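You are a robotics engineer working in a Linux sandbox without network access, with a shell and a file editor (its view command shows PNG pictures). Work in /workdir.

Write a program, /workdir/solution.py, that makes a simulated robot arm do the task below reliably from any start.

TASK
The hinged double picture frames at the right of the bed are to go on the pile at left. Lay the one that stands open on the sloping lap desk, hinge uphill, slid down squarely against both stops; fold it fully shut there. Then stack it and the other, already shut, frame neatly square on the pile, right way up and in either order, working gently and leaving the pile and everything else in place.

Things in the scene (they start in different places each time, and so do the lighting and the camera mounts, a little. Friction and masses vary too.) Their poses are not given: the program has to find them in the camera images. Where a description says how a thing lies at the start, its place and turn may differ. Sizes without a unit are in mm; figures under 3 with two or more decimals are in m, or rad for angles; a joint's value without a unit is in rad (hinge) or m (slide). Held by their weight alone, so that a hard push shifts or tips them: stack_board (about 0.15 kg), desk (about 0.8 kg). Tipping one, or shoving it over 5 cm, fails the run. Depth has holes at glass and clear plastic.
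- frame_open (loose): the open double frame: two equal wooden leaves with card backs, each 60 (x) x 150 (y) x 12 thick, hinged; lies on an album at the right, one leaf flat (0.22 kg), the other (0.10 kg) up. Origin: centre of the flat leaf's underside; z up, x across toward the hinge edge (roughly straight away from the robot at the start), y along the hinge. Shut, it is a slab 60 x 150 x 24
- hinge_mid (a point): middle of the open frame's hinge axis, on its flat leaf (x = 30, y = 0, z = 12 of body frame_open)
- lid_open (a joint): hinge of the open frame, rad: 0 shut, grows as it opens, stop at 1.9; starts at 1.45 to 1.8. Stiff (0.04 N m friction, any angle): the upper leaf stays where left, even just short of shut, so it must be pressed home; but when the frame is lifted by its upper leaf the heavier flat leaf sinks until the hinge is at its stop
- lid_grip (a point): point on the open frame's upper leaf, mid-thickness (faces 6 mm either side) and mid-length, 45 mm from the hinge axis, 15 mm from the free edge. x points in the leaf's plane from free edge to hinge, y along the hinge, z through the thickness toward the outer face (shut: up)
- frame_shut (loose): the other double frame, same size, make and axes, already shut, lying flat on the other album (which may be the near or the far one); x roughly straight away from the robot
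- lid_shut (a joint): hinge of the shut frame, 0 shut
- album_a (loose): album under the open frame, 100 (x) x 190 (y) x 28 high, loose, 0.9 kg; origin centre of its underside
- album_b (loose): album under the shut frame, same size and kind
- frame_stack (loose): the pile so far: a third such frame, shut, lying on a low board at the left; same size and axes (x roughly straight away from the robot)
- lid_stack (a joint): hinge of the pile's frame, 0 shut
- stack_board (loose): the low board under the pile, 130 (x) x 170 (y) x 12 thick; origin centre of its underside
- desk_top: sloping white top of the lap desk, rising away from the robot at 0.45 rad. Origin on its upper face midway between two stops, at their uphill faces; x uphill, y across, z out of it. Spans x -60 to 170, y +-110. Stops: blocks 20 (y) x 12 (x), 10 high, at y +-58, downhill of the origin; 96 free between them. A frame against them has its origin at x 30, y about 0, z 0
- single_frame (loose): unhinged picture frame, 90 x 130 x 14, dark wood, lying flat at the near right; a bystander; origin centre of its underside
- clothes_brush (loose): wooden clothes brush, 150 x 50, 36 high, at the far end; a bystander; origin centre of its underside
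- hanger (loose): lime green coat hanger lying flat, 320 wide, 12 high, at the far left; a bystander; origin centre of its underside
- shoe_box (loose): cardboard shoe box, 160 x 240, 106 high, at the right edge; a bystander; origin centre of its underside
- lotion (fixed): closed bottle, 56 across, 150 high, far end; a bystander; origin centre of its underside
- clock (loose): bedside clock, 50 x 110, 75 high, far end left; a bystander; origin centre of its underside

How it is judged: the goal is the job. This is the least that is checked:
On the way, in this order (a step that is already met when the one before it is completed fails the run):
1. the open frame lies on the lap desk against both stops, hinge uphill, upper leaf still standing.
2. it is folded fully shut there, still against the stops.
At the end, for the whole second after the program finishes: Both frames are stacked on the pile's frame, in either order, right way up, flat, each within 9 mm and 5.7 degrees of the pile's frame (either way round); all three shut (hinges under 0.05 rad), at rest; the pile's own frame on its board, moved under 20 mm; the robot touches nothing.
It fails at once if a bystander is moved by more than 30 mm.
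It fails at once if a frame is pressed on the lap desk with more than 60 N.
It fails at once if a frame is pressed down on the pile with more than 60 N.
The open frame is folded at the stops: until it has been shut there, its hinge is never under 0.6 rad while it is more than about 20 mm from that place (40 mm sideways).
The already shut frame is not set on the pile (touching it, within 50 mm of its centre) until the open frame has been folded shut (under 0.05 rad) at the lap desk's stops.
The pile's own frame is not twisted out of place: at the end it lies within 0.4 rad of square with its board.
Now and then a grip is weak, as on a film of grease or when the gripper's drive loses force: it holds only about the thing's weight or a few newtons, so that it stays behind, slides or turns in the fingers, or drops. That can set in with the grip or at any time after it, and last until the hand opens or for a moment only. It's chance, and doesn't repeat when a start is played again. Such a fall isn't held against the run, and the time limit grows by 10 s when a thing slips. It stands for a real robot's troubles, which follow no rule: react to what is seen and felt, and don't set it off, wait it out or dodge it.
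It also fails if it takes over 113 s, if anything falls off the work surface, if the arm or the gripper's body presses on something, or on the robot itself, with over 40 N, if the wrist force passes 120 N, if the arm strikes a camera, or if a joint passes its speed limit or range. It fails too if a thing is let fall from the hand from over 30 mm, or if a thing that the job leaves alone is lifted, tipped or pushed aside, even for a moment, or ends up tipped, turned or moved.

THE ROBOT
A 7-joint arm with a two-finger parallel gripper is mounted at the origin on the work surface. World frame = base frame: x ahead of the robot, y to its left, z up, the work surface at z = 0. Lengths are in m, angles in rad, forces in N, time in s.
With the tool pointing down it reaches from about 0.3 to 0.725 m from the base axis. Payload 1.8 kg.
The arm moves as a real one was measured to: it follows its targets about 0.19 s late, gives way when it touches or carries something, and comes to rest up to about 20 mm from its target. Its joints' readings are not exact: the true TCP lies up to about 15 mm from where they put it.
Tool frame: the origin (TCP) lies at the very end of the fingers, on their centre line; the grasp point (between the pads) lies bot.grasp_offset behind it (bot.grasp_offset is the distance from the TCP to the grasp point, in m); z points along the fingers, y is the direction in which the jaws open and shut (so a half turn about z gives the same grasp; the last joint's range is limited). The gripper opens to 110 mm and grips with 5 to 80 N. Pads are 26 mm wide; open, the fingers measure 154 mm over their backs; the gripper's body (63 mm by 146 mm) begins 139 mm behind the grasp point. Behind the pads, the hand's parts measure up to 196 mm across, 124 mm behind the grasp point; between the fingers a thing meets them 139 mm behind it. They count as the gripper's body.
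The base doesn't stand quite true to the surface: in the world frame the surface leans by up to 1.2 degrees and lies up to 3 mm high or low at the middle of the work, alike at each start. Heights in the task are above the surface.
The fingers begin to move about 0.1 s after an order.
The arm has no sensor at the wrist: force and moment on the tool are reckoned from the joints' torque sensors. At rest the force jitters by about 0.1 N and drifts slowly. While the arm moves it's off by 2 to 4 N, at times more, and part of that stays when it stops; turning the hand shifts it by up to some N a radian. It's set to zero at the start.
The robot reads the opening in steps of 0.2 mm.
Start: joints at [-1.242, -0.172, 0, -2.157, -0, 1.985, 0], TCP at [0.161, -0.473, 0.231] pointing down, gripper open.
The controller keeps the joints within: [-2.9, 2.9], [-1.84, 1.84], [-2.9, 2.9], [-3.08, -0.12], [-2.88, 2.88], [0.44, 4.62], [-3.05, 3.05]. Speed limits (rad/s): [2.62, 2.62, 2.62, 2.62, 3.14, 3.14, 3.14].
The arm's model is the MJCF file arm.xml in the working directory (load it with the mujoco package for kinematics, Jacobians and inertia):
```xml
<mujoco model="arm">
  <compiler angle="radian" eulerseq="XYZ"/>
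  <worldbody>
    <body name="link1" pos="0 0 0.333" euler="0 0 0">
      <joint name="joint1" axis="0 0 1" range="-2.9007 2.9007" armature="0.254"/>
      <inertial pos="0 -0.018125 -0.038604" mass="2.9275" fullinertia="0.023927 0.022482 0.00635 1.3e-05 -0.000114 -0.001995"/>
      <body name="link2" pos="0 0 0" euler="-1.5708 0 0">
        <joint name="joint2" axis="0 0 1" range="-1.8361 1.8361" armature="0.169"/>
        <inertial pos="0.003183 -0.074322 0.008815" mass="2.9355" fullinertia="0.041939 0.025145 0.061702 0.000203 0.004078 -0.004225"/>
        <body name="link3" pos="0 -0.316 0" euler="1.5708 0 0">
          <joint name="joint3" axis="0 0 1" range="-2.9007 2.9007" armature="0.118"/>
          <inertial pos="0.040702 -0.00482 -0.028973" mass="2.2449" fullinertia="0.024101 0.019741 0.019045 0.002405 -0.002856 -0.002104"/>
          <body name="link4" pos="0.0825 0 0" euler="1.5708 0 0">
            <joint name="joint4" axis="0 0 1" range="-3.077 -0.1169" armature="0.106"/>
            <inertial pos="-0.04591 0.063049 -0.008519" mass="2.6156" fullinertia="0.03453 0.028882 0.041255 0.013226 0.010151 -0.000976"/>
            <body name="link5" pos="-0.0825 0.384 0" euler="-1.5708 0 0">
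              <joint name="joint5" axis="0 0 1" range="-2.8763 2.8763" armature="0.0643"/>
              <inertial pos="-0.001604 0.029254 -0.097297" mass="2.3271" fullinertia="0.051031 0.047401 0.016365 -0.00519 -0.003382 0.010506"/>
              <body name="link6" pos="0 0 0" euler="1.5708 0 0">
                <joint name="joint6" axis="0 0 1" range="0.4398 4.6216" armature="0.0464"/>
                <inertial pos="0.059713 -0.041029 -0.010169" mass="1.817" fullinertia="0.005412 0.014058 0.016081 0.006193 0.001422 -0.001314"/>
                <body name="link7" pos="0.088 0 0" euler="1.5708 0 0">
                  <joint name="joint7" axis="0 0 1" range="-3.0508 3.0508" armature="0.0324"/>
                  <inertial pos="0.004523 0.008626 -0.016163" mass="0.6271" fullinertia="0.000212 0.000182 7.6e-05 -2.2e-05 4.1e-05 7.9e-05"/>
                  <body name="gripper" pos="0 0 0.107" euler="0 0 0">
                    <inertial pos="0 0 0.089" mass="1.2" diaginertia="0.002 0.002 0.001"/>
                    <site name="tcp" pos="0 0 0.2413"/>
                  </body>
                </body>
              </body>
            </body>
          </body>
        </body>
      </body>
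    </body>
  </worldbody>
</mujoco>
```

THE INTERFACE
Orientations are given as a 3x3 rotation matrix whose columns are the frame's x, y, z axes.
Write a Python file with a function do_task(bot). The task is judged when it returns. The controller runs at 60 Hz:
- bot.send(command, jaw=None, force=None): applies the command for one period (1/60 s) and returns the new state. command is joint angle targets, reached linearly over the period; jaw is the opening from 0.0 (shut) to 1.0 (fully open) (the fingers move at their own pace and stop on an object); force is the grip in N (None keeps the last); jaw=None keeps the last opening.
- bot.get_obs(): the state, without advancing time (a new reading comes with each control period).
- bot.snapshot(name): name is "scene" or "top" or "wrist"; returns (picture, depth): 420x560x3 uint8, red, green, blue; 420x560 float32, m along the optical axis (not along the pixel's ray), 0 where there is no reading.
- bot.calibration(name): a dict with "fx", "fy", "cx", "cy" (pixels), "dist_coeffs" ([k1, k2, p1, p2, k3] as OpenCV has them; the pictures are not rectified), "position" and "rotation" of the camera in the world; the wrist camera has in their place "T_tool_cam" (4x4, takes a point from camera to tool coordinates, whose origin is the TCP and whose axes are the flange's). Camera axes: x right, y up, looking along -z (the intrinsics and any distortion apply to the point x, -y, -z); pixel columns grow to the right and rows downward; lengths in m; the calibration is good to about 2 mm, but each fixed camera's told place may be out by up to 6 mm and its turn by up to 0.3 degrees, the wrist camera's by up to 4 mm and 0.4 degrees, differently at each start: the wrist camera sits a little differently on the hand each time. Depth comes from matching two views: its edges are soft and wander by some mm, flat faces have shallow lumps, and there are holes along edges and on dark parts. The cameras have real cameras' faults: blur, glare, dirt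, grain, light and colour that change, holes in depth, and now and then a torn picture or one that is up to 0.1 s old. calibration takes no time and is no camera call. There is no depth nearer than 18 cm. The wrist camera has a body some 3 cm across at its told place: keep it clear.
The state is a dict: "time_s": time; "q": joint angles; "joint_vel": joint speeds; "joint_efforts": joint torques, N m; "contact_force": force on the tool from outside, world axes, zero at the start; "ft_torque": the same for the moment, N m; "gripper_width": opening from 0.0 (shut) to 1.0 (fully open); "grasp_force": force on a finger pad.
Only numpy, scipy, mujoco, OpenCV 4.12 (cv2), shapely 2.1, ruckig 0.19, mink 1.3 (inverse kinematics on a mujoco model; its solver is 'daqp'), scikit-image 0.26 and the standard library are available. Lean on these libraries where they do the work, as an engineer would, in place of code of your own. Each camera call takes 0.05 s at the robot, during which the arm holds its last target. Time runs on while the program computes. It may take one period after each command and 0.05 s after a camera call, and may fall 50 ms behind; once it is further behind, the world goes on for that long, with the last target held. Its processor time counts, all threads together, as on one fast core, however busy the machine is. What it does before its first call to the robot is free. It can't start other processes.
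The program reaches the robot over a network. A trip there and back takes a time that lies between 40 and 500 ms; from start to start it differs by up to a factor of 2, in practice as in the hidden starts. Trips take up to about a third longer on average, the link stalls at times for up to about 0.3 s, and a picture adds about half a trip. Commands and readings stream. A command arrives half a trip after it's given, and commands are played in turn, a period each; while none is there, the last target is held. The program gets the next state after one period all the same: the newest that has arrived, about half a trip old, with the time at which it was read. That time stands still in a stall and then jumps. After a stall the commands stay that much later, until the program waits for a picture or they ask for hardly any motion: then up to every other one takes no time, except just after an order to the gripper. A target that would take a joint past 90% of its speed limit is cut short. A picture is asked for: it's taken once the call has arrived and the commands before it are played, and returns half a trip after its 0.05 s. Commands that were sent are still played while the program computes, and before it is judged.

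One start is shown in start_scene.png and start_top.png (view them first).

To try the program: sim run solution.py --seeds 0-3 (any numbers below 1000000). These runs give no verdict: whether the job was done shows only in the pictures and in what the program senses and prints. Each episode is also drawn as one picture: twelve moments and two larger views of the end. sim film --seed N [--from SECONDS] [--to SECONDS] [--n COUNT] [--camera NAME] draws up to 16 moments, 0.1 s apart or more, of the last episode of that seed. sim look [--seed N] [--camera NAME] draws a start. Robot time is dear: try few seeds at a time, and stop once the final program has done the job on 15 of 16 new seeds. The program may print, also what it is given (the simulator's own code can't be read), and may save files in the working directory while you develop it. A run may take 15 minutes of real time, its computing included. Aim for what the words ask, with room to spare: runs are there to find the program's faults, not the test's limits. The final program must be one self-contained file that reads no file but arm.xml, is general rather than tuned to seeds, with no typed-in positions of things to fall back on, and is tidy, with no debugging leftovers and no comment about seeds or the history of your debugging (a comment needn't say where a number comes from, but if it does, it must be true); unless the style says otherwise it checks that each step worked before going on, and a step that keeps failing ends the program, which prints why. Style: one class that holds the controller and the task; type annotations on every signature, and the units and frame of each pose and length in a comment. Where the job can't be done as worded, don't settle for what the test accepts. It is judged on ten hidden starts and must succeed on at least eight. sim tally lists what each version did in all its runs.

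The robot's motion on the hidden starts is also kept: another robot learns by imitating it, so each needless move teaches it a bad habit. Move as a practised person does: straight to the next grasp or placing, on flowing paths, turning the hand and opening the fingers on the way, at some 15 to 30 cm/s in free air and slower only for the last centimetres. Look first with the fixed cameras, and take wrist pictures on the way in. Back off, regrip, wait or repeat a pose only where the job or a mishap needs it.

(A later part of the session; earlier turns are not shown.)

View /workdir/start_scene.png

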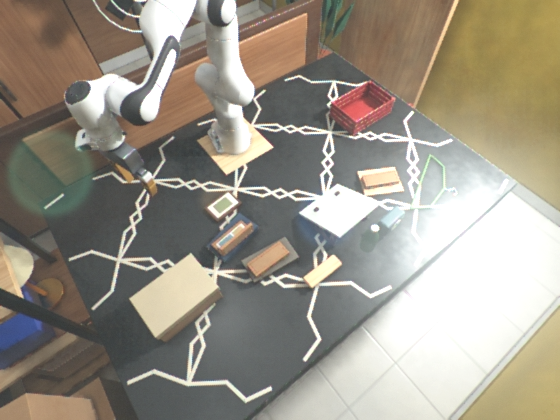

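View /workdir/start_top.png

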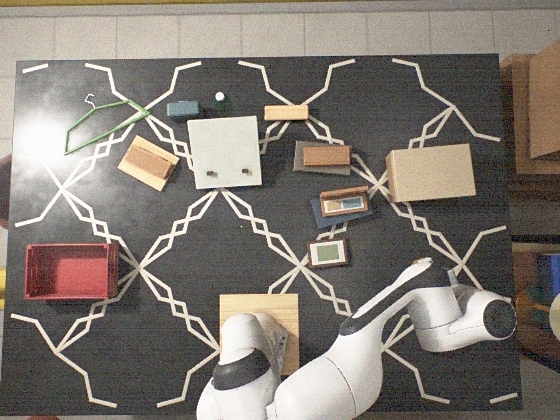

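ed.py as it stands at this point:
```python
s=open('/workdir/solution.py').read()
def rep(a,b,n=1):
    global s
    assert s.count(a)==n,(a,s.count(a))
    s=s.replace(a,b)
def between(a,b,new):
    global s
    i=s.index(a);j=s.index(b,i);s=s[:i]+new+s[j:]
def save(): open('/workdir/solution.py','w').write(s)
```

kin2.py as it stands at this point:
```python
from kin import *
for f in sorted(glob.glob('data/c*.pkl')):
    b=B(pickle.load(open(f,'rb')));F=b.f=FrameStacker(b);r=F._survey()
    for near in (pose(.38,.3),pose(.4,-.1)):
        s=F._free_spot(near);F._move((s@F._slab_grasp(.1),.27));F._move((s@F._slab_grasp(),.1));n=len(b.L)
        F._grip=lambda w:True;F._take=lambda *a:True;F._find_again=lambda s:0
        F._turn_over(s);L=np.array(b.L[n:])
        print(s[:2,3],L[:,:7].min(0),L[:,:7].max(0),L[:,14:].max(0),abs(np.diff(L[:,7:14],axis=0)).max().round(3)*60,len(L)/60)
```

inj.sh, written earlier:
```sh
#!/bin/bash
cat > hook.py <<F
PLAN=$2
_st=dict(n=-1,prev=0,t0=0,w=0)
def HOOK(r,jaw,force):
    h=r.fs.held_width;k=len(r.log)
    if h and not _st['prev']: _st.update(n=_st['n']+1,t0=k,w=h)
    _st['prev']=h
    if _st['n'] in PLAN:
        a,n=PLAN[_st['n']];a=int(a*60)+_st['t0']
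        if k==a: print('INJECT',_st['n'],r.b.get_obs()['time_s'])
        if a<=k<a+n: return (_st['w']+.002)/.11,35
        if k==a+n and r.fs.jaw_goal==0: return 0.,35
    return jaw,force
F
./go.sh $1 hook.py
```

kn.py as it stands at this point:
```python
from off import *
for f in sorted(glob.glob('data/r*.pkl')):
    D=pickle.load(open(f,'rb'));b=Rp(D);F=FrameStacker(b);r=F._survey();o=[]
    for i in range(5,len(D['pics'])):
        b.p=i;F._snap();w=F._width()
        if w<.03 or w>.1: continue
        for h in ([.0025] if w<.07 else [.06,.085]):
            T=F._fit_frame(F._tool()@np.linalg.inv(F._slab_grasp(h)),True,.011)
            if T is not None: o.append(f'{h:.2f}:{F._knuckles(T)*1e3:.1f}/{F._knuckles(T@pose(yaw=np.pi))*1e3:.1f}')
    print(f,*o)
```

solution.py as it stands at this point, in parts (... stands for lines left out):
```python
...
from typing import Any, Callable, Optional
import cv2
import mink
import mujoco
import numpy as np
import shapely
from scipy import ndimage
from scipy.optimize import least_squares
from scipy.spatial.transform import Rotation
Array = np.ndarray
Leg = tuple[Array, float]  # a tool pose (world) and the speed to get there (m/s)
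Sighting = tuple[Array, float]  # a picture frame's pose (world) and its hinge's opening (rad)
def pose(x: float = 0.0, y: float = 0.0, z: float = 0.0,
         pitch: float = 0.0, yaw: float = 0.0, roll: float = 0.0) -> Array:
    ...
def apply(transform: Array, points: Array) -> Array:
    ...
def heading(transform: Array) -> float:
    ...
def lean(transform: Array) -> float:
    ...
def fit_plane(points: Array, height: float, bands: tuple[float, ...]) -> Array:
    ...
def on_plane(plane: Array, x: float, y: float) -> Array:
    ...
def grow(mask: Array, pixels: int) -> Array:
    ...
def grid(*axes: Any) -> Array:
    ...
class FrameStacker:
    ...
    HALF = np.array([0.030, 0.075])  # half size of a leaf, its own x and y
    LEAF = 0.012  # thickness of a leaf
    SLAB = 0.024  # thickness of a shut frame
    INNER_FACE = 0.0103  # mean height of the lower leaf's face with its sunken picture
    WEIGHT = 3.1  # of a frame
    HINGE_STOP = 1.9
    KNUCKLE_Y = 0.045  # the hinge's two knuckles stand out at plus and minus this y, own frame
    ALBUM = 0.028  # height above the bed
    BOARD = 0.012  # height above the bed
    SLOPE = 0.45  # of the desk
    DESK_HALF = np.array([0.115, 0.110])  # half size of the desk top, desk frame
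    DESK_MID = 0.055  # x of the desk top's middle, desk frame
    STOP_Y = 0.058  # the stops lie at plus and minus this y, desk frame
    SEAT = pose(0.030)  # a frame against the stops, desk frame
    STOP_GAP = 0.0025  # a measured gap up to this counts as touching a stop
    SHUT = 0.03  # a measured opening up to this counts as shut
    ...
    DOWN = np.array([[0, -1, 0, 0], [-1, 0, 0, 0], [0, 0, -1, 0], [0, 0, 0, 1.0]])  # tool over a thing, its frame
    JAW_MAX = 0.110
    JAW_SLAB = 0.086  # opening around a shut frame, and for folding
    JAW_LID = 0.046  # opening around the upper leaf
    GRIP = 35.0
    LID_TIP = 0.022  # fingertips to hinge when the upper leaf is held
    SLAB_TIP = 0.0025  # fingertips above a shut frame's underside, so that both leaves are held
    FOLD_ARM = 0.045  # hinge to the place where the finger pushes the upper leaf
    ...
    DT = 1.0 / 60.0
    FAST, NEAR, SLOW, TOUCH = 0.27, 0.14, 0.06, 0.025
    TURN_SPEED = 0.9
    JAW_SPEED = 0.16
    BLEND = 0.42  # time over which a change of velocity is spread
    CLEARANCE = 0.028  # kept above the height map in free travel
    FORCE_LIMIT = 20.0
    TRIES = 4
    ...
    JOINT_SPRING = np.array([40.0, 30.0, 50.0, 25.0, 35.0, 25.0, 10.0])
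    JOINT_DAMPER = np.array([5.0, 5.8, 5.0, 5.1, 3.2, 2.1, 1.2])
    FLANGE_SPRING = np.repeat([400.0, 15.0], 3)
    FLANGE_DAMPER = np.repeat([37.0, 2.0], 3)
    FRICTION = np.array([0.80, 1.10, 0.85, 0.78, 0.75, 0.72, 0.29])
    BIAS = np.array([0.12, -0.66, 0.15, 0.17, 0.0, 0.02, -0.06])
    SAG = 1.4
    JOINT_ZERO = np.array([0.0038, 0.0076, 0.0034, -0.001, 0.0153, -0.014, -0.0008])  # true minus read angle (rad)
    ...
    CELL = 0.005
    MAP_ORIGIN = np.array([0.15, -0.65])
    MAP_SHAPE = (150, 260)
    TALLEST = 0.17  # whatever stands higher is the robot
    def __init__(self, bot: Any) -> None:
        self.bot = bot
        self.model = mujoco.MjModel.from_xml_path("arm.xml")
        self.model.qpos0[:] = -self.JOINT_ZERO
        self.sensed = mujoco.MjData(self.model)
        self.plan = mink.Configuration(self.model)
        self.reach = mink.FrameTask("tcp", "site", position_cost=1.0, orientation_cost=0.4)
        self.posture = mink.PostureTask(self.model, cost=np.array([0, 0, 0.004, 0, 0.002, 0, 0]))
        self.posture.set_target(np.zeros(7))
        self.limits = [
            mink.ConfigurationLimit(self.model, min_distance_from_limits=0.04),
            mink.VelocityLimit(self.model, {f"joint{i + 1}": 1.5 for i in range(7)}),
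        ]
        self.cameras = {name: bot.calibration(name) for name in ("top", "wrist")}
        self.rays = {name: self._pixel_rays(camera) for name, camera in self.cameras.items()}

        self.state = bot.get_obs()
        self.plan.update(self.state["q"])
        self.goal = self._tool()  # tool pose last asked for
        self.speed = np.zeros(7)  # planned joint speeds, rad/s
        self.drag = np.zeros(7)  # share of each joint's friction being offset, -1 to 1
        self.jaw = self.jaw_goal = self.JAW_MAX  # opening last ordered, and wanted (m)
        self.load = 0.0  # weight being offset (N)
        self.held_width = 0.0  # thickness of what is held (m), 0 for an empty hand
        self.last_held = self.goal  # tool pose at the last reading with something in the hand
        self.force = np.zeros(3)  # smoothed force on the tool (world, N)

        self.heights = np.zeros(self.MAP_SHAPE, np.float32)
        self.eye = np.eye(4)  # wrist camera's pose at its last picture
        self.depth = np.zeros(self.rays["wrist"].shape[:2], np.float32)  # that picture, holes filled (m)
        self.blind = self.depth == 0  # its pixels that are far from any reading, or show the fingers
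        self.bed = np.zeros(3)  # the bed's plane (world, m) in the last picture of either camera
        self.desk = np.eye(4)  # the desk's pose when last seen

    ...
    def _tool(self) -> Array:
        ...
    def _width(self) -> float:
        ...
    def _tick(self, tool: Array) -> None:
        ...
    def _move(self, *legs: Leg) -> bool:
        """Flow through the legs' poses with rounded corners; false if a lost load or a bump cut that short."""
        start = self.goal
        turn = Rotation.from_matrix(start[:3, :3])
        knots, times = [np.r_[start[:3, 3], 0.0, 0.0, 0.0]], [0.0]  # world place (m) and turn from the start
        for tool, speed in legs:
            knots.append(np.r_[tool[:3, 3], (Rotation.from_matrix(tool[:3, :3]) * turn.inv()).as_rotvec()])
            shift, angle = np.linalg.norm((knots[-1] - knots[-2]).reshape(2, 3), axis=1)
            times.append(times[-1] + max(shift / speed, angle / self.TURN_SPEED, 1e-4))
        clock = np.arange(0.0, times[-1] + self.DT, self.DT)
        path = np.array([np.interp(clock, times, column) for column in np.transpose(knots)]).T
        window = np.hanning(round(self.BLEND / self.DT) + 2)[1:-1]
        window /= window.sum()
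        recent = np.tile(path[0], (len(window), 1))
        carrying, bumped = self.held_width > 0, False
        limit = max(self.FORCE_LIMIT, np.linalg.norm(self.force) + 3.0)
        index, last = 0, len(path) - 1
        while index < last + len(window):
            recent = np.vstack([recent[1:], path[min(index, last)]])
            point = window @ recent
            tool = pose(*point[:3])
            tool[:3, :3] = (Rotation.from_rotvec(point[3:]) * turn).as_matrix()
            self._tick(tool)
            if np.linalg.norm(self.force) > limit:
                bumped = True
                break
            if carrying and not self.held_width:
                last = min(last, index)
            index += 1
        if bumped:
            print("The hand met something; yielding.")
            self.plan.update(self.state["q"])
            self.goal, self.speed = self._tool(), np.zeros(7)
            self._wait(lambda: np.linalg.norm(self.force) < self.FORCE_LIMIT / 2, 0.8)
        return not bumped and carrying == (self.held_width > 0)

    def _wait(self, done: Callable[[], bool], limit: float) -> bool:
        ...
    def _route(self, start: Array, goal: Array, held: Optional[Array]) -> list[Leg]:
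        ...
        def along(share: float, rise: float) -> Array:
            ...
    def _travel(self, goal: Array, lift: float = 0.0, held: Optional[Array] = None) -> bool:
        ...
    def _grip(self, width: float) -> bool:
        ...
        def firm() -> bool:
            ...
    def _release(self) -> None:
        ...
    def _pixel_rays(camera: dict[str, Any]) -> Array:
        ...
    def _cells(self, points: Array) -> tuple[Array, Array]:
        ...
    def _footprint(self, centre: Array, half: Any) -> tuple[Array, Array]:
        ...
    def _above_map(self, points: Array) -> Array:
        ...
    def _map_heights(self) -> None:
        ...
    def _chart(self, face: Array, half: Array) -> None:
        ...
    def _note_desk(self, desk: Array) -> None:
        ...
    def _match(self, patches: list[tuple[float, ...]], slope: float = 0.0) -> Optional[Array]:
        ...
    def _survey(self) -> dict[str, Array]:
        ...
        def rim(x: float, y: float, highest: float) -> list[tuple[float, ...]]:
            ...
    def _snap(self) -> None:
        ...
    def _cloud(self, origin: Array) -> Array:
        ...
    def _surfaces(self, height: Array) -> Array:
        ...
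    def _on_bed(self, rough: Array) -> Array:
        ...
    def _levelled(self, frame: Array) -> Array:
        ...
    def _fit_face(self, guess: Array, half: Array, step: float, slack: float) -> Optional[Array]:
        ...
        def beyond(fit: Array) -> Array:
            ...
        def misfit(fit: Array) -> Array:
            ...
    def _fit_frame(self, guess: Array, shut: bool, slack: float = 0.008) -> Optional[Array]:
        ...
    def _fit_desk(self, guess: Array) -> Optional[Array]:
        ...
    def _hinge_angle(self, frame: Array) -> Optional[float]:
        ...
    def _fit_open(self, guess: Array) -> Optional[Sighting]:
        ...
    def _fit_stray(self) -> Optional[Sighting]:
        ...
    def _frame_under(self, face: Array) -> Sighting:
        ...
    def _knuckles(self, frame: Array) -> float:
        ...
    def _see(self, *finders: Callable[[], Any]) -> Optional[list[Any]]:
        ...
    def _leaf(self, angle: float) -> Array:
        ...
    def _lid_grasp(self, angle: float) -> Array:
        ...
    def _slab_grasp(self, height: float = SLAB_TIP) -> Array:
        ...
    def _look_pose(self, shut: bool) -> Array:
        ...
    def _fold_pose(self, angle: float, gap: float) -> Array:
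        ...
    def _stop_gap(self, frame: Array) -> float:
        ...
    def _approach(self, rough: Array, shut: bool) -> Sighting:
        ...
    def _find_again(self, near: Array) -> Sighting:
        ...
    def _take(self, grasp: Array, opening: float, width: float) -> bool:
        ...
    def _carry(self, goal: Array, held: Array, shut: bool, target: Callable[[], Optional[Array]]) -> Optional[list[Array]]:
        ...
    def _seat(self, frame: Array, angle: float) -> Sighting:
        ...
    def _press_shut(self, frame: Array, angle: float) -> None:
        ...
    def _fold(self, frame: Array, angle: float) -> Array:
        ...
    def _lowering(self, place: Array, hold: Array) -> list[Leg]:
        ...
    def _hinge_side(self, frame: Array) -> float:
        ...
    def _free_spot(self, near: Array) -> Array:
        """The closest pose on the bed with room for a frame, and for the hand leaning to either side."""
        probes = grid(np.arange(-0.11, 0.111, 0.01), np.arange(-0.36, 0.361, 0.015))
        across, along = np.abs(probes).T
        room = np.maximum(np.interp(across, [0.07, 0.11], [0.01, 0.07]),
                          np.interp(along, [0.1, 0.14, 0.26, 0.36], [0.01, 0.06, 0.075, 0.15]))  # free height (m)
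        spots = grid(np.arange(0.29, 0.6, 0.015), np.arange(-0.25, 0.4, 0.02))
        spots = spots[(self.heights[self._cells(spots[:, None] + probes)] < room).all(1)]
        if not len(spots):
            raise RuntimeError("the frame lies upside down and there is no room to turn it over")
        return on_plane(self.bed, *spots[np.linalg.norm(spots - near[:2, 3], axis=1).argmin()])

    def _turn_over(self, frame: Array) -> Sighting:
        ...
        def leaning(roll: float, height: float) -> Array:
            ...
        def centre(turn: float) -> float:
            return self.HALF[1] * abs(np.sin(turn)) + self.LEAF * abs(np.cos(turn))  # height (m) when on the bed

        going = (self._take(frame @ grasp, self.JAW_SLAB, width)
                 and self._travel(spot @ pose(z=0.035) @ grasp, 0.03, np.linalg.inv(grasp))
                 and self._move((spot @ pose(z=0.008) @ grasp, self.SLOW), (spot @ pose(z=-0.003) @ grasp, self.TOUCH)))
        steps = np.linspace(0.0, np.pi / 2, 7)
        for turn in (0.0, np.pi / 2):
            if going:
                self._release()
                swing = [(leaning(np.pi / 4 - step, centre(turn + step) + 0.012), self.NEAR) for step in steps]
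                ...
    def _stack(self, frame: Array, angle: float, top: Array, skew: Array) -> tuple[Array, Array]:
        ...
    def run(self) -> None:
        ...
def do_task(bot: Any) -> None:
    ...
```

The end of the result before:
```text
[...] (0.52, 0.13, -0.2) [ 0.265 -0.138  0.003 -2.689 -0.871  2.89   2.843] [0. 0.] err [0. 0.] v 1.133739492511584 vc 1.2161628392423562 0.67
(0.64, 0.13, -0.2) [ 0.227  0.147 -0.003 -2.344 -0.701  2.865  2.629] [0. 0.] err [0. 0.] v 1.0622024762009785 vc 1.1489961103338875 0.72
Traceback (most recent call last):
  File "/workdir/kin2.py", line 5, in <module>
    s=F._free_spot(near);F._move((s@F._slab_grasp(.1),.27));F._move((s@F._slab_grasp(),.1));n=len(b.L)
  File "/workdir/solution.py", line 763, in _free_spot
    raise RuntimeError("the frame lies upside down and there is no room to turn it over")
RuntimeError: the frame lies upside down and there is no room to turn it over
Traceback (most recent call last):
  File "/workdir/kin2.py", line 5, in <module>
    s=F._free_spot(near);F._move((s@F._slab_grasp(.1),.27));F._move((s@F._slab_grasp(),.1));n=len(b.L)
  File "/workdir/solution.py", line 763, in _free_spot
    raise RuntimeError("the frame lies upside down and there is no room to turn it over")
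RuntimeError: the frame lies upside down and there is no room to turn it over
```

```bash
cd /workdir; python - <<'E'
from ed import *
rep("np.interp(across, [0.07, 0.11], [0.01, 0.07])","np.interp(across, [0.06, 0.085], [0.01, 0.07])")
rep("0.004, 0, 0.002","0.005, 0, 0.002")
rep("angle / self.TURN_SPEED, 1e-4))","angle / min(self.TURN_SPEED, speed / 0.125), 1e-4))")
rep("centre(turn + step) + 0.012), self.NEAR)","centre(turn + step) + 0.012), self.SLOW)")
save()
E
python kin2.py | grep -v rolled
```

```text
[0.29 0.15] [-0.155 -0.654 -0.252 -3.037 -0.497  1.792  0.401] [ 0.925  0.284  0.146 -2.349  1.13   2.744  2.827] [0. 0.] 2.6399999999999997 17.966666666666665
[ 0.335 -0.15 ] [-0.872 -0.464 -0.121 -2.899 -1.158  1.795  0.371] [ 0.131  0.34   0.206 -2.254  0.507  2.717  2.708] [0. 0.] 1.2 17.733333333333334
[0.35 0.21] [ 0.05  -0.365 -0.179 -2.821 -0.481  1.714  0.478] [ 0.92   0.46   0.097 -2.049  1.281  2.744  2.756] [0. 0.] 1.3199999999999998 17.766666666666666
[ 0.32 -0.09] [-0.796 -0.557 -0.147 -2.953 -0.991  1.862  0.356] [ 0.335  0.232  0.218 -2.437  0.579  2.727  2.743] [0. 0.] 1.0799999999999998 17.783333333333335
[0.29 0.17] [-0.086 -0.644 -0.263 -3.029 -0.473  1.773  0.405] [ 0.949  0.305  0.14  -2.301  1.193  2.759  2.825] [0. 0.] 1.3199999999999998 17.733333333333334
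[ 0.29 -0.03] [-0.726 -0.715 -0.733 -3.037 -0.819  1.913  0.328] [ 0.548  0.105  0.221 -2.637  0.656  2.641  2.79 ] [0.001 0.002] 2.94 17.766666666666666
[0.305 0.21 ] [ 0.076 -0.535 -0.252 -2.969 -0.445  1.72   0.438] [ 0.98   0.395  0.121 -2.147  1.318  2.783  2.81 ] [0. 0.] 1.38 17.75
[0.395 0.01 ] [-0.505 -0.321 -0.12  -2.751 -0.789  1.952  0.463] [ 0.529  0.242  0.116 -2.421  0.796  2.698  2.681] [0. 0.] 1.2 17.733333333333334
[0.29 0.19] [ 0.004 -0.626 -0.27  -3.026 -0.452  1.744  0.421] [ 0.978  0.341  0.134 -2.237  1.259  2.778  2.828] [0. 0.] 1.38 17.8
[ 0.29 -0.05] [-0.766 -0.716 -0.629 -3.037 -0.866  1.893  0.328] [ 0.495  0.123  0.231 -2.598  0.617  2.657  2.783] [0.002 0.004] 5.1000000000000005 17.766666666666666
[0.425 0.31 ] [ 0.26  -0.055 -0.046 -2.527 -0.443  1.515  0.625] [ 0.945  0.774  0.058 -1.483  1.393  2.705  2.649] [0. 0.] 1.2 17.733333333333334
[ 0.365 -0.09 ] [-0.738 -0.4   -0.121 -2.813 -0.992  1.854  0.411] [ 0.301  0.295  0.161 -2.33   0.612  2.705  2.688] [0. 0.] 1.0799999999999998 17.733333333333334
```

```bash
cd /workdir; sed -i 's/np.arange(0.29, 0.6, 0.015)/np.arange(0.3, 0.6, 0.015)/' solution.py; python kin2.py | grep -c rolled; ./inj.sh 8 "{1:(0.9,5)}"; python tr.py
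```

View /workdir/pics/w.png

```text
8
seed 8: ran (65.75 s, 0.92 s of it while the program computed)
  peaks (forces smoothed over 0.04 s; joint_speed as a share of its limit): {'wrist_N': 7.74, 'joint_speed': 0.38}
  printed:
    DBG held [ 1.5 -0.9 -1.2] [-0.002  0.007  0.001]
    DBG gaps [-0.6  0.6] [30.  -3.3 -0. ] 0.004
    DBG gaps [0.8 1.2] [31.  -3.2 -0.5] 0.001
    DBG fold 0.002115391998698996
    INJECT 1 16.6083
    The frame is not square on the pile; looking for it.
    DBG stray [0.385  0.3154 0.0018] [ 0.0522 -0.0089  0.0061] 0.0
    DBG knuckles 0.002569541335105896
    The frame has rolled upside down; turning it over.
    DBG stray [0.3885 0.2152 0.    ] [-0.0082 -0.0056  0.0046] 0.0
    DBG held [ 0.2 -0.6 -0.1] [ 0.002 -0.     0.001]
    DBG placed [-1.5 -1.   0.6] [ 0.001 -0.002 -0.001]
    DBG held [ 0.7 -2.  -0.6] [-0.001 -0.004 -0.008]
    DBG placed [-1.5 -1.   0.1] [-0.001 -0.001 -0.003]
    Done: the frame is folded and both are on the pile.
    data/r24239855.pkl
seed 8 drawn, picture: /workdir/pics/film_23_8.png
1 run
delay 21 T 63.8417 [0.0, 2.0, 6.0, 8.6, 11.6, 16.2, 17.8, 40.5, 44.3, 47.1, 50.0, 55.0, 57.8]
Traceback (most recent call last):
  File "/workdir/kin2.py", line 5, in <module>
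    s=F._free_spot(near);F._move((s@F._slab_grasp(.1),.27));F._move((s@F._slab_grasp(),.1));n=len(b.L)
  File "/workdir/solution.py", line 763, in _free_spot
    raise RuntimeError("the frame lies upside down and there is no room to turn it over")
RuntimeError: the frame lies upside down and there is no room to turn it over
```

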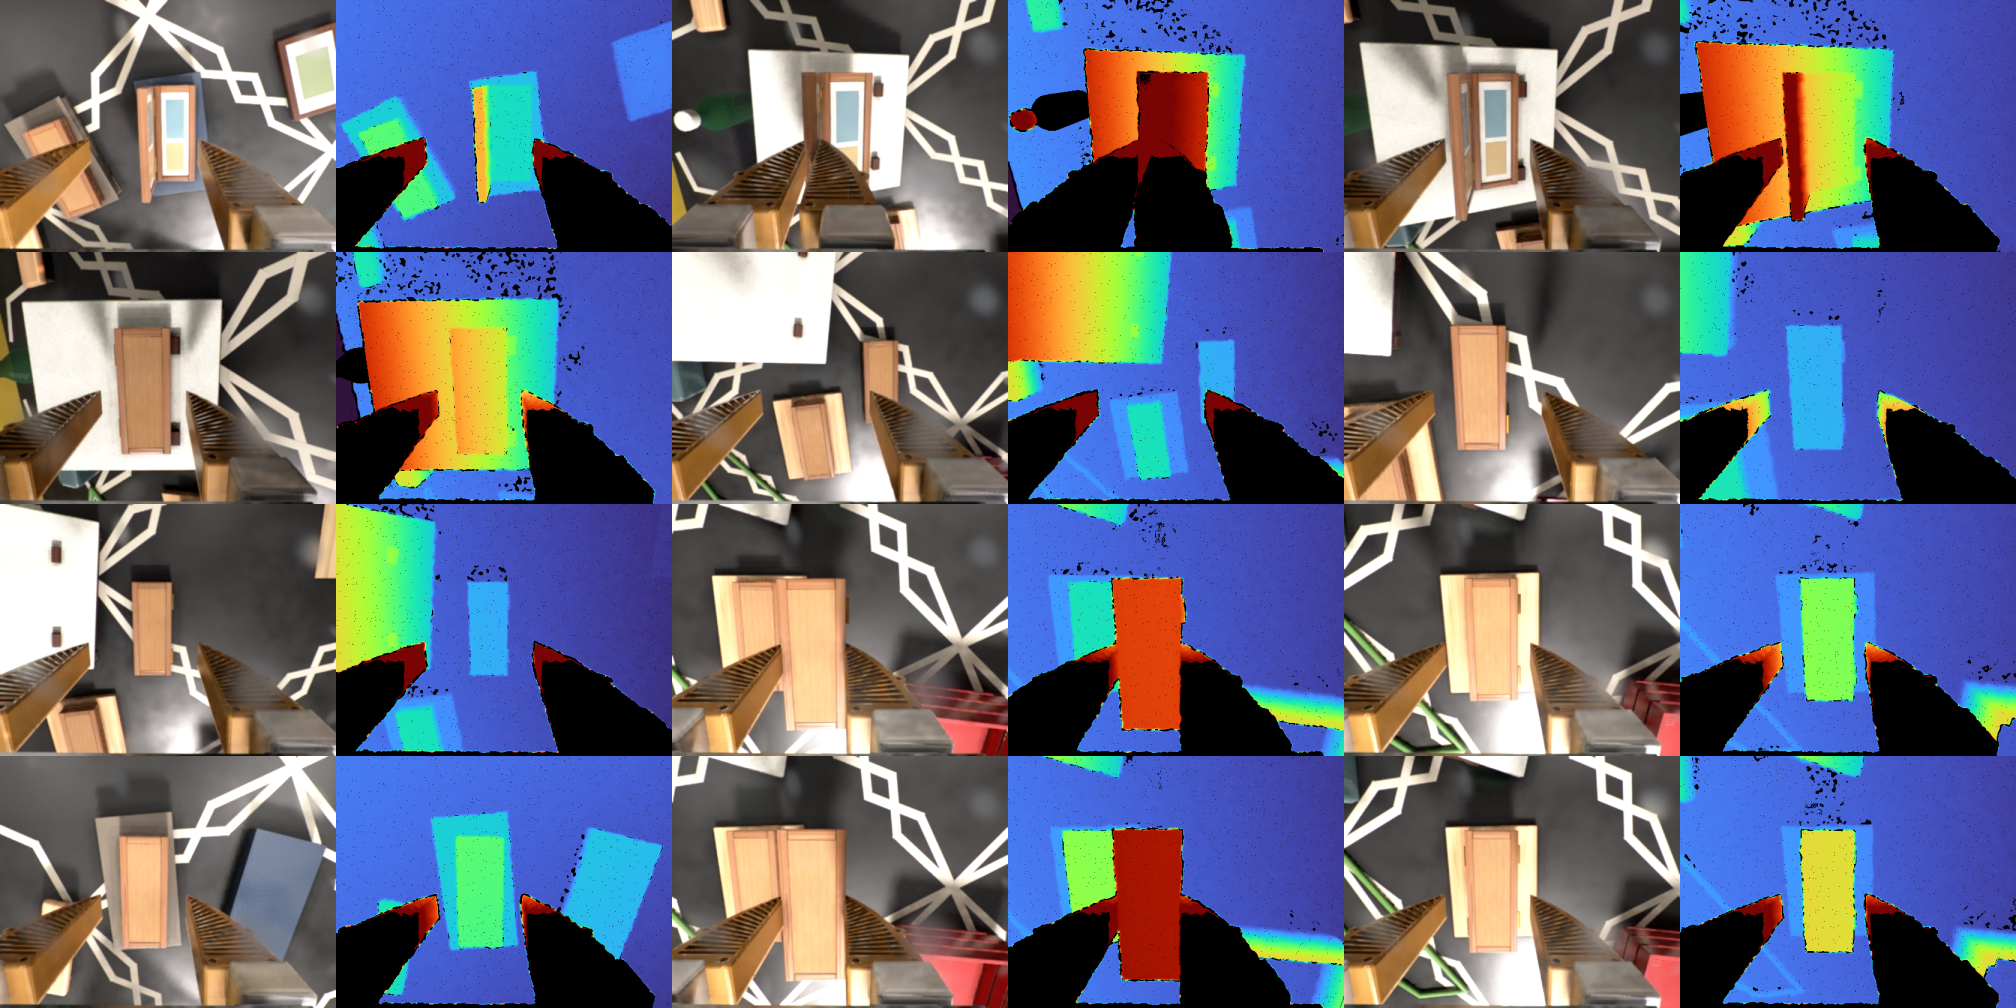

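```bash
cd /workdir; sed -i 's/np.arange(0.3, 0.6, 0.015)/np.arange(0.29, 0.6, 0.015)/' solution.py; sed -i 's/w<.03 or w>.1/w<.07 or w>.1/; s/\/{F._knuckles(T@pose(yaw=np.pi))\*1e3:.1f}//' kn.py; python kn.py; sim film --seed 8 --from 24 --to 45 --n 12 --camera wrist
```

```text
data/r23088429.pkl 0.06:0.3 0.09:-0.1 0.06:-0.6
data/r23131889.pkl
data/r23168414.pkl 0.06:-0.1 0.09:0.1 0.06:-0.4
data/r23169104.pkl 0.06:0.3 0.09:0.2 0.06:0.3
data/r23169349.pkl 0.06:0.1 0.09:-0.7 0.06:-0.2
data/r23498615.pkl
data/r23498725.pkl
data/r23499383.pkl
data/r23613434.pkl 0.06:0.2 0.09:-0.1 0.06:0.1
data/r23613837.pkl 0.06:0.2 0.09:0.2 0.06:-0.5
data/r23614482.pkl 0.06:0.4 0.09:0.2 0.06:0.3
data/r23746872.pkl 0.06:0.5 0.06:-0.1 0.09:0.0 0.06:0.4
data/r23856780.pkl 0.06:1.0 0.06:0.2 0.09:-0.4 0.06:-0.1
data/r23941854.pkl 0.06:-0.6 0.09:-0.4 0.06:-0.2
data/r24239855.pkl 0.06:2.0 0.09:-0.7 0.06:0.1
picture: /workdir/pics/part_0_8.png
```

View /workdir/pics/part_0_8.png

```bash
cd /workdir; sed -n 1,1000p solution.py | sed -n '575,900p'
```

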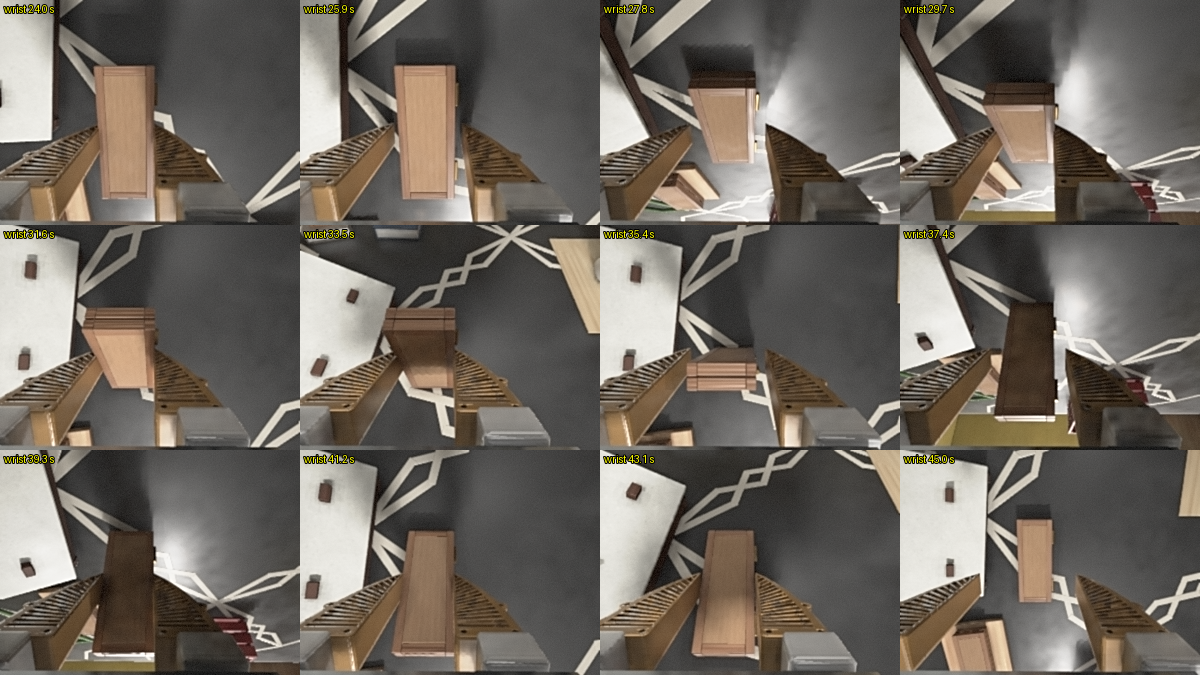

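```text
        """What the finders make of one wrist picture, which is taken again if one of them fails."""
        for _ in range(3):
            self._snap()
            found = [finder() for finder in finders]
            if all(result is not None for result in found):
                return found
        return None

    # ----------------------------------------------------------------- geometry

    def _leaf(self, angle: float) -> Array:
        """Upper leaf's pose in its frame's: origin on the hinge, x from the free edge, z outward."""
        return pose(self.HALF[0], 0.0, self.LEAF, pitch=angle)

    def _lid_grasp(self, angle: float) -> Array:
        """Tool pose that holds the upper leaf, in the frame of a picture frame open by angle."""
        return self._leaf(angle) @ pose(-self.LID_TIP, 0.0, self.LEAF / 2, pitch=-np.pi / 2) @ self.DOWN

    def _slab_grasp(self, height: float = SLAB_TIP) -> Array:
        """Tool pose astride a shut frame, in its frame, the fingertips at height (m) above its underside."""
        return pose(z=height) @ self.DOWN

    def _look_pose(self, shut: bool) -> Array:
        """Tool pose for a picture on the way in to a grasp, in the picture frame's frame."""
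        return self._slab_grasp(0.085) if shut else pose(0.035, 0.0, 0.12) @ self.DOWN

    def _fold_pose(self, angle: float, gap: float) -> Array:
        """Tool pose, in a picture frame's frame, with the far fingertip gap (m) off the upper leaf's back."""
        tip = apply(self._leaf(angle), np.array([-self.FOLD_ARM, 0.0, self.LEAF + gap]))
        tilt = np.interp(angle, [0.0, self.HINGE_STOP], [0.25, self.HINGE_STOP - np.pi / 2])
        return pose(*tip, pitch=tilt) @ pose(-self.JAW_SLAB / 2) @ self.DOWN

    def _stop_gap(self, frame: Array) -> float:
        """The wider of the gaps (m) between a frame and the stops; infinite if it does not lie before both."""
        lie = np.linalg.inv(self.desk) @ frame
        gaps = apply(lie, grid([-self.HALF[0]], [-self.STOP_Y, self.STOP_Y], [0.0]))[:, 0]
        print("DBG gaps", (gaps * 1e3).round(1), (lie[:3, 3] * 1e3).round(1), round(lean(lie), 3))
        return gaps.max() if abs(lie[1, 3]) < 0.015 and abs(lie[2, 3]) < 0.005 and gaps.min() > -0.005 else np.inf

    # --------------------------------------------------------------------- task

    def _approach(self, rough: Array, shut: bool) -> Sighting:
        """Go to a frame on its album (rough pose, z from the bed) and see how it lies."""
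        self._travel(rough @ self._look_pose(shut))
        cells = self._footprint(rough, (0.045, 0.093)) if shut else self._footprint(rough @ pose(0.016), (0.06, 0.093))
        self.heights[cells] = np.minimum(self.heights[cells], self.ALBUM)
        found = self._see(lambda: self._fit_frame(self._on_bed(rough), True) if shut else self._fit_open(self._on_bed(rough)))
        if found is None:
            return self._find_again(rough)
        return (self._levelled(found[0]), 0.0) if shut else (self._levelled(found[0][0]), found[0][1])

    def _find_again(self, near: Array) -> Sighting:
        """Let go, find the frame that should lie near a pose, and go to the look pose over it."""
        self._release()
        self.jaw_goal = self.JAW_MAX
        ground = self.heights[self._footprint(near, (0.05, 0.05))].max()
        for aside, height in ((0.0, 0.14), (0.12, 0.22), (-0.12, 0.22)):
            self._travel(pose(near[0, 3], near[1, 3] + aside, ground + height) @ self.DOWN, 0.04)
            found = self._see(self._fit_stray)
            if found is not None:
                frame, angle = found[0]
                print("DBG stray", frame[:3, 3], Rotation.from_matrix(frame[:3, :3]).as_euler("ZYX"), angle)
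                self._travel(frame @ self._look_pose(angle < 0.3))
                return frame, angle
        raise RuntimeError("the frame is not to be seen lying in a way that it can be picked up")

    def _take(self, grasp: Array, opening: float, width: float) -> bool:
        """Slide the fingers, this far open (m), down to a tool pose and grip a thing of this width (m)."""
        self.jaw_goal = opening
        gap = (np.linalg.inv(grasp) @ self.goal)[2, 3]  # negative: the hand is behind the grasp
        legs = [(grasp @ pose(z=0.65 * gap), self.NEAR), (grasp @ pose(z=-0.012), self.NEAR), (grasp, self.SLOW)]
        self.last_held = grasp
        return self._move(*legs) and self._grip(width)

    def _carry(self, goal: Array, held: Array, shut: bool, target: Callable[[], Optional[Array]]) -> Optional[list[Array]]:
        """Carry the frame to a pose, and see both it and the target in one picture.

        Held is the frame's expected pose in the tool frame. Returns that pose as it is seen,
        for the frame may have slid or turned, and the target's pose; None if the frame is gone.
        """
        slide = 0.008 if shut else 0.018  # half the way that it can slide before it falls (m)
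        if not self._travel(goal @ np.linalg.inv(held), 0.03 if shut else 0.045, held):
            return None
        found = self._see(lambda: self._fit_frame(self._tool() @ pose(z=slide) @ held, shut, slide + 0.012), target)
        if found is None:
            self._wait(lambda: not self.held_width, 0.5)
            if self.held_width:
                raise RuntimeError("the frame in the hand and the place for it are not both to be seen")
            return None
        seen = np.linalg.inv(self._tool()) @ found[0]
        diff = np.linalg.inv(held) @ seen
        print("DBG held", (diff[:3, 3] * 1e3).round(1), Rotation.from_matrix(diff[:3, :3]).as_rotvec().round(3))
        # The flat pads keep the hinge square to the jaws' direction.
        return [seen @ pose(yaw=np.arctan(seen[1, 1] / seen[1, 0])), found[1]]

    def _seat(self, frame: Array, angle: float) -> Sighting:
        """Lay the open frame on the desk and slide it down to the stops; the hand ends ready to fold."""
        for _ in range(self.TRIES):
            if angle < 0.9:
                raise RuntimeError("the open frame has fallen shut away from the stops")
            found = self._take(frame @ self._lid_grasp(angle), self.JAW_LID, self.LEAF) and self._carry(
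                self.desk @ self.SEAT @ pose(0.03, 0.0, 0.055), np.linalg.inv(self._lid_grasp(self.HINGE_STOP)),
                False, lambda: self._fit_desk(self.desk))
            if found:
                held = found[0]
                self._note_desk(found[1])
                seat = self.desk @ self.SEAT
                hold = pose(pitch=-0.02) @ np.linalg.inv(held)  # the free edge lands first, and the hinge gives
                self._move((seat @ pose(0.015, 0.0, 0.014) @ hold, self.NEAR),
                           (seat @ pose(0.010, 0.0, -0.002) @ hold, 1.5 * self.TOUCH),
                           (seat @ pose(-0.005, 0.0, -0.002) @ hold, self.TOUCH))
                if self.held_width:
                    self._release()
                    self._move((seat @ self._fold_pose(self.HINGE_STOP, 0.008), self.NEAR))
                    found = self._see(lambda: self._fit_open(seat), lambda: self._fit_desk(self.desk))
                    if found:
                        frame, angle = found[0]
                        self._note_desk(found[1])
                        if self._stop_gap(frame) < self.STOP_GAP and angle > 1.2:
                            return frame, angle
            print("The open frame is not at the stops; looking for it.")
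            frame, angle = self._find_again(self.last_held)
        raise RuntimeError("the open frame could not be laid against the stops")

    def _press_shut(self, frame: Array, angle: float) -> None:
        """Sweep the upper leaf down with the far fingertip, press it home, and rise astride the frame."""
        self.jaw_goal = self.JAW_SLAB
        legs = []
        if np.linalg.norm((frame @ self._fold_pose(angle, 0.008) - self.goal)[:3, 3]) > 0.02:
            legs = [(pose(z=0.025) @ frame @ self._fold_pose(angle, 0.015), self.NEAR)]
        legs += [(frame @ self._fold_pose(a, 0.003), 0.1 if a > 0.45 else self.SLOW)
                 for a in np.linspace(max(angle, 0.15), 0.15, 14)]
        self._move(*legs, (frame @ self._fold_pose(0.0, -0.004), self.TOUCH))
        self._move((frame @ self._fold_pose(0.0, 0.018), self.NEAR), (frame @ self._slab_grasp(0.048), self.NEAR))

    def _fold(self, frame: Array, angle: float) -> Array:
        """Fold the frame shut against the stops; returns its pose."""
        for _ in range(self.TRIES):
            if angle > self.SHUT:
                self._press_shut(frame, angle)
            else:  # it is shut but has crept uphill: push it back by its hinge edge
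                push = self.desk @ self.SEAT @ pose(self.HALF[0] - self.JAW_SLAB / 2 - 0.004)
                self.jaw_goal = self.JAW_SLAB
                self._move((frame @ self._slab_grasp(0.035), self.NEAR), (frame @ self._slab_grasp(0.006), self.SLOW),
                           (push @ self._slab_grasp(0.006), self.TOUCH),
                           (self.desk @ self.SEAT @ self._slab_grasp(0.048), self.NEAR))
            found = self._see(lambda: self._fit_face(frame @ pose(z=self.SLAB + 0.006), self.HALF, self.SLAB, 0.014),
                              lambda: self._fit_desk(self.desk))
            if found:
                self._note_desk(found[1])
            frame, angle = self._frame_under(found[0]) if found else self._find_again(frame)
            gap = self._stop_gap(frame)
            print("DBG fold", angle)
            if gap < self.STOP_GAP and angle <= self.SHUT:
                return frame
            if gap > 0.015:
                raise RuntimeError("the frame left the stops while it was being folded")
            print("The frame is not yet shut against the stops.")
        raise RuntimeError("the frame could not be folded shut against the stops")

    def _lowering(self, place: Array, hold: Array) -> list[Leg]:
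        """Legs that set a held frame down at a pose; hold is the tool's pose in the frame's frame.

        The hinge comes down on an arc about the place of the free edge, so that a lower leaf
        that has slipped from the pads and hangs open is shut without dragging on the pile.
        """
        legs = []
        for angle, speed in ((1.1, self.NEAR), (0.8, self.NEAR), (0.5, self.NEAR), (0.3, 0.1), (0.15, self.SLOW)):
            hinge = np.array([2 * self.HALF[0], 0.0, self.LEAF])  # from the lower leaf's free edge (m)
            legs.append((place @ pose(*(apply(pose(pitch=-angle), hinge) - hinge)) @ hold, speed))
        return legs + [(place @ pose(z=0.003) @ hold, 1.3 * self.TOUCH), (place @ pose(z=-0.005) @ hold, self.TOUCH)]

    def _hinge_side(self, frame: Array) -> float:
        """Look closely at a shut frame: 1 if its hinge is on the +x side of this pose, -1 if on the other."""
        self._move((frame @ pose(-0.01) @ self._slab_grasp(0.055), self.NEAR))
        found = self._see(lambda: self._fit_frame(frame, True))
        print("DBG knuckles", found and self._knuckles(found[0]))
        return -1.0 if found and self._knuckles(found[0]) > 0.002 else 1.0

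    def _free_spot(self, near: Array) -> Array:
        """The closest pose on the bed with room for a frame, and for the hand leaning to either side."""
        probes = grid(np.arange(-0.11, 0.111, 0.01), np.arange(-0.36, 0.361, 0.015))
        across, along = np.abs(probes).T
        room = np.maximum(np.interp(across, [0.06, 0.085], [0.01, 0.07]),
                          np.interp(along, [0.1, 0.14, 0.26, 0.36], [0.01, 0.06, 0.075, 0.15]))  # free height (m)
        spots = grid(np.arange(0.29, 0.6, 0.015), np.arange(-0.25, 0.4, 0.02))
        spots = spots[(self.heights[self._cells(spots[:, None] + probes)] < room).all(1)]
        if not len(spots):
            raise RuntimeError("the frame lies upside down and there is no room to turn it over")
        return on_plane(self.bed, *spots[np.linalg.norm(spots - near[:2, 3], axis=1).argmin()])

    def _turn_over(self, frame: Array) -> Sighting:
        """Turn a shut frame end over end on a free part of the bed, in two quarter turns."""
        print("The frame has rolled upside down; turning it over.")
        spot, width, grasp = self._free_spot(frame), 2 * self.HALF[0], self._slab_grasp()

        def leaning(roll: float, height: float) -> Array:
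            return spot @ pose(z=height, roll=roll) @ self.DOWN  # fingertips at the frame's centre

        def centre(turn: float) -> float:
            return self.HALF[1] * abs(np.sin(turn)) + self.LEAF * abs(np.cos(turn))  # height (m) when on the bed

        going = (self._take(frame @ grasp, self.JAW_SLAB, width)
                 and self._travel(spot @ pose(z=0.035) @ grasp, 0.03, np.linalg.inv(grasp))
                 and self._move((spot @ pose(z=0.008) @ grasp, self.SLOW), (spot @ pose(z=-0.003) @ grasp, self.TOUCH)))
        steps = np.linspace(0.0, np.pi / 2, 7)
        for turn in (0.0, np.pi / 2):
            if going:
                self._release()
                swing = [(leaning(np.pi / 4 - step, centre(turn + step) + 0.012), self.SLOW) for step in steps]
                going = (self._move((pose(z=0.012) @ self.goal, self.SLOW), swing[0],
                                    (leaning(np.pi / 4, centre(turn)), self.SLOW))
                         and self._grip(width)
                         and self._move(*swing, (leaning(-np.pi / 4, centre(turn + np.pi / 2) - 0.002), self.TOUCH)))
        if not going:
            raise RuntimeError("the frame slipped while it was being turned over")
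        return self._find_again(spot)

    def _stack(self, frame: Array, angle: float, top: Array, skew: Array) -> tuple[Array, Array]:
        """Set a frame square on the pile, whose top frame lies about at the pose top.

        Skew is the top frame's pose in the frame of its ideal place. Returns the new top and skew.
        """
        side = 1.0  # the sign of x at the hinge when the frame at this pose is the right way up
        for _ in range(self.TRIES):
            if angle > 0.5:
                self._press_shut(frame, angle)
            found = self._take(frame @ self._slab_grasp(), self.JAW_SLAB, 2 * self.HALF[0]) and self._carry(
                top @ pose(-0.085, 0.0, self.SLAB + 0.06), np.linalg.inv(self._slab_grasp()),
                True, lambda: self._fit_frame(top, True, 0.011))
            if found:
                held, top = found[0], self._levelled(found[1])
                self._chart(top @ pose(z=self.SLAB), self.HALF)
                place = top @ np.linalg.inv(skew) @ pose(z=self.SLAB)
                self._move(*self._lowering(place, np.linalg.inv(held)))
                if self.held_width:
                    self._release()
                    self._move((place @ self._slab_grasp(0.06), self.NEAR))
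                    found = self._see(lambda: self._fit_frame(place, True))
                    if found:
                        lie = np.linalg.inv(place) @ found[0]
                        print("DBG placed", (lie[:3, 3] * 1e3).round(1), Rotation.from_matrix(lie[:3, :3]).as_rotvec().round(3))
                        if np.linalg.norm(lie[:3, 3]) < 0.005 and abs(heading(lie)) < 0.05 and lean(lie) < self.SHUT:
                            self._chart(found[0] @ pose(z=self.SLAB), self.HALF)
                            return self._levelled(found[0]), pose(*lie[:2, 3], yaw=heading(lie))
            print("The frame is not square on the pile; looking for it.")
            taken, toward_hinge = frame, -side * self.last_held[:3, 1]
            frame, angle = self._find_again(self.last_held)
            if angle < 0.3 and np.linalg.norm(frame[:3, 3] - taken[:3, 3]) > 0.025:
                side = self._hinge_side(frame)  # both faces look alike, but a roll swaps the hinge's side
                if side * frame[:3, 0] @ toward_hinge < 0:
                    frame, angle = self._turn_over(frame)
        raise RuntimeError("a frame could not be stacked square on the pile")

    def run(self) -> None:
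        """Do the whole job."""
        rough = self._survey()
        self.desk, pile = self._on_bed(rough["desk"]), self._on_bed(rough["pile"])
        folded = self._fold(*self._seat(*self._approach(rough["open"], False)))
        top, skew = self._stack(folded, 0.0, pile, np.eye(4))
        self._stack(*self._approach(rough["shut"], True), top, skew)
        print("Done: the frame is folded and both are on the pile.")


def do_task(bot: Any) -> None:
    """Run the job, and print why if it has to be given up."""
    try:
        FrameStacker(bot).run()
    except RuntimeError as reason:
        print(f"Stopped: {reason}")
```

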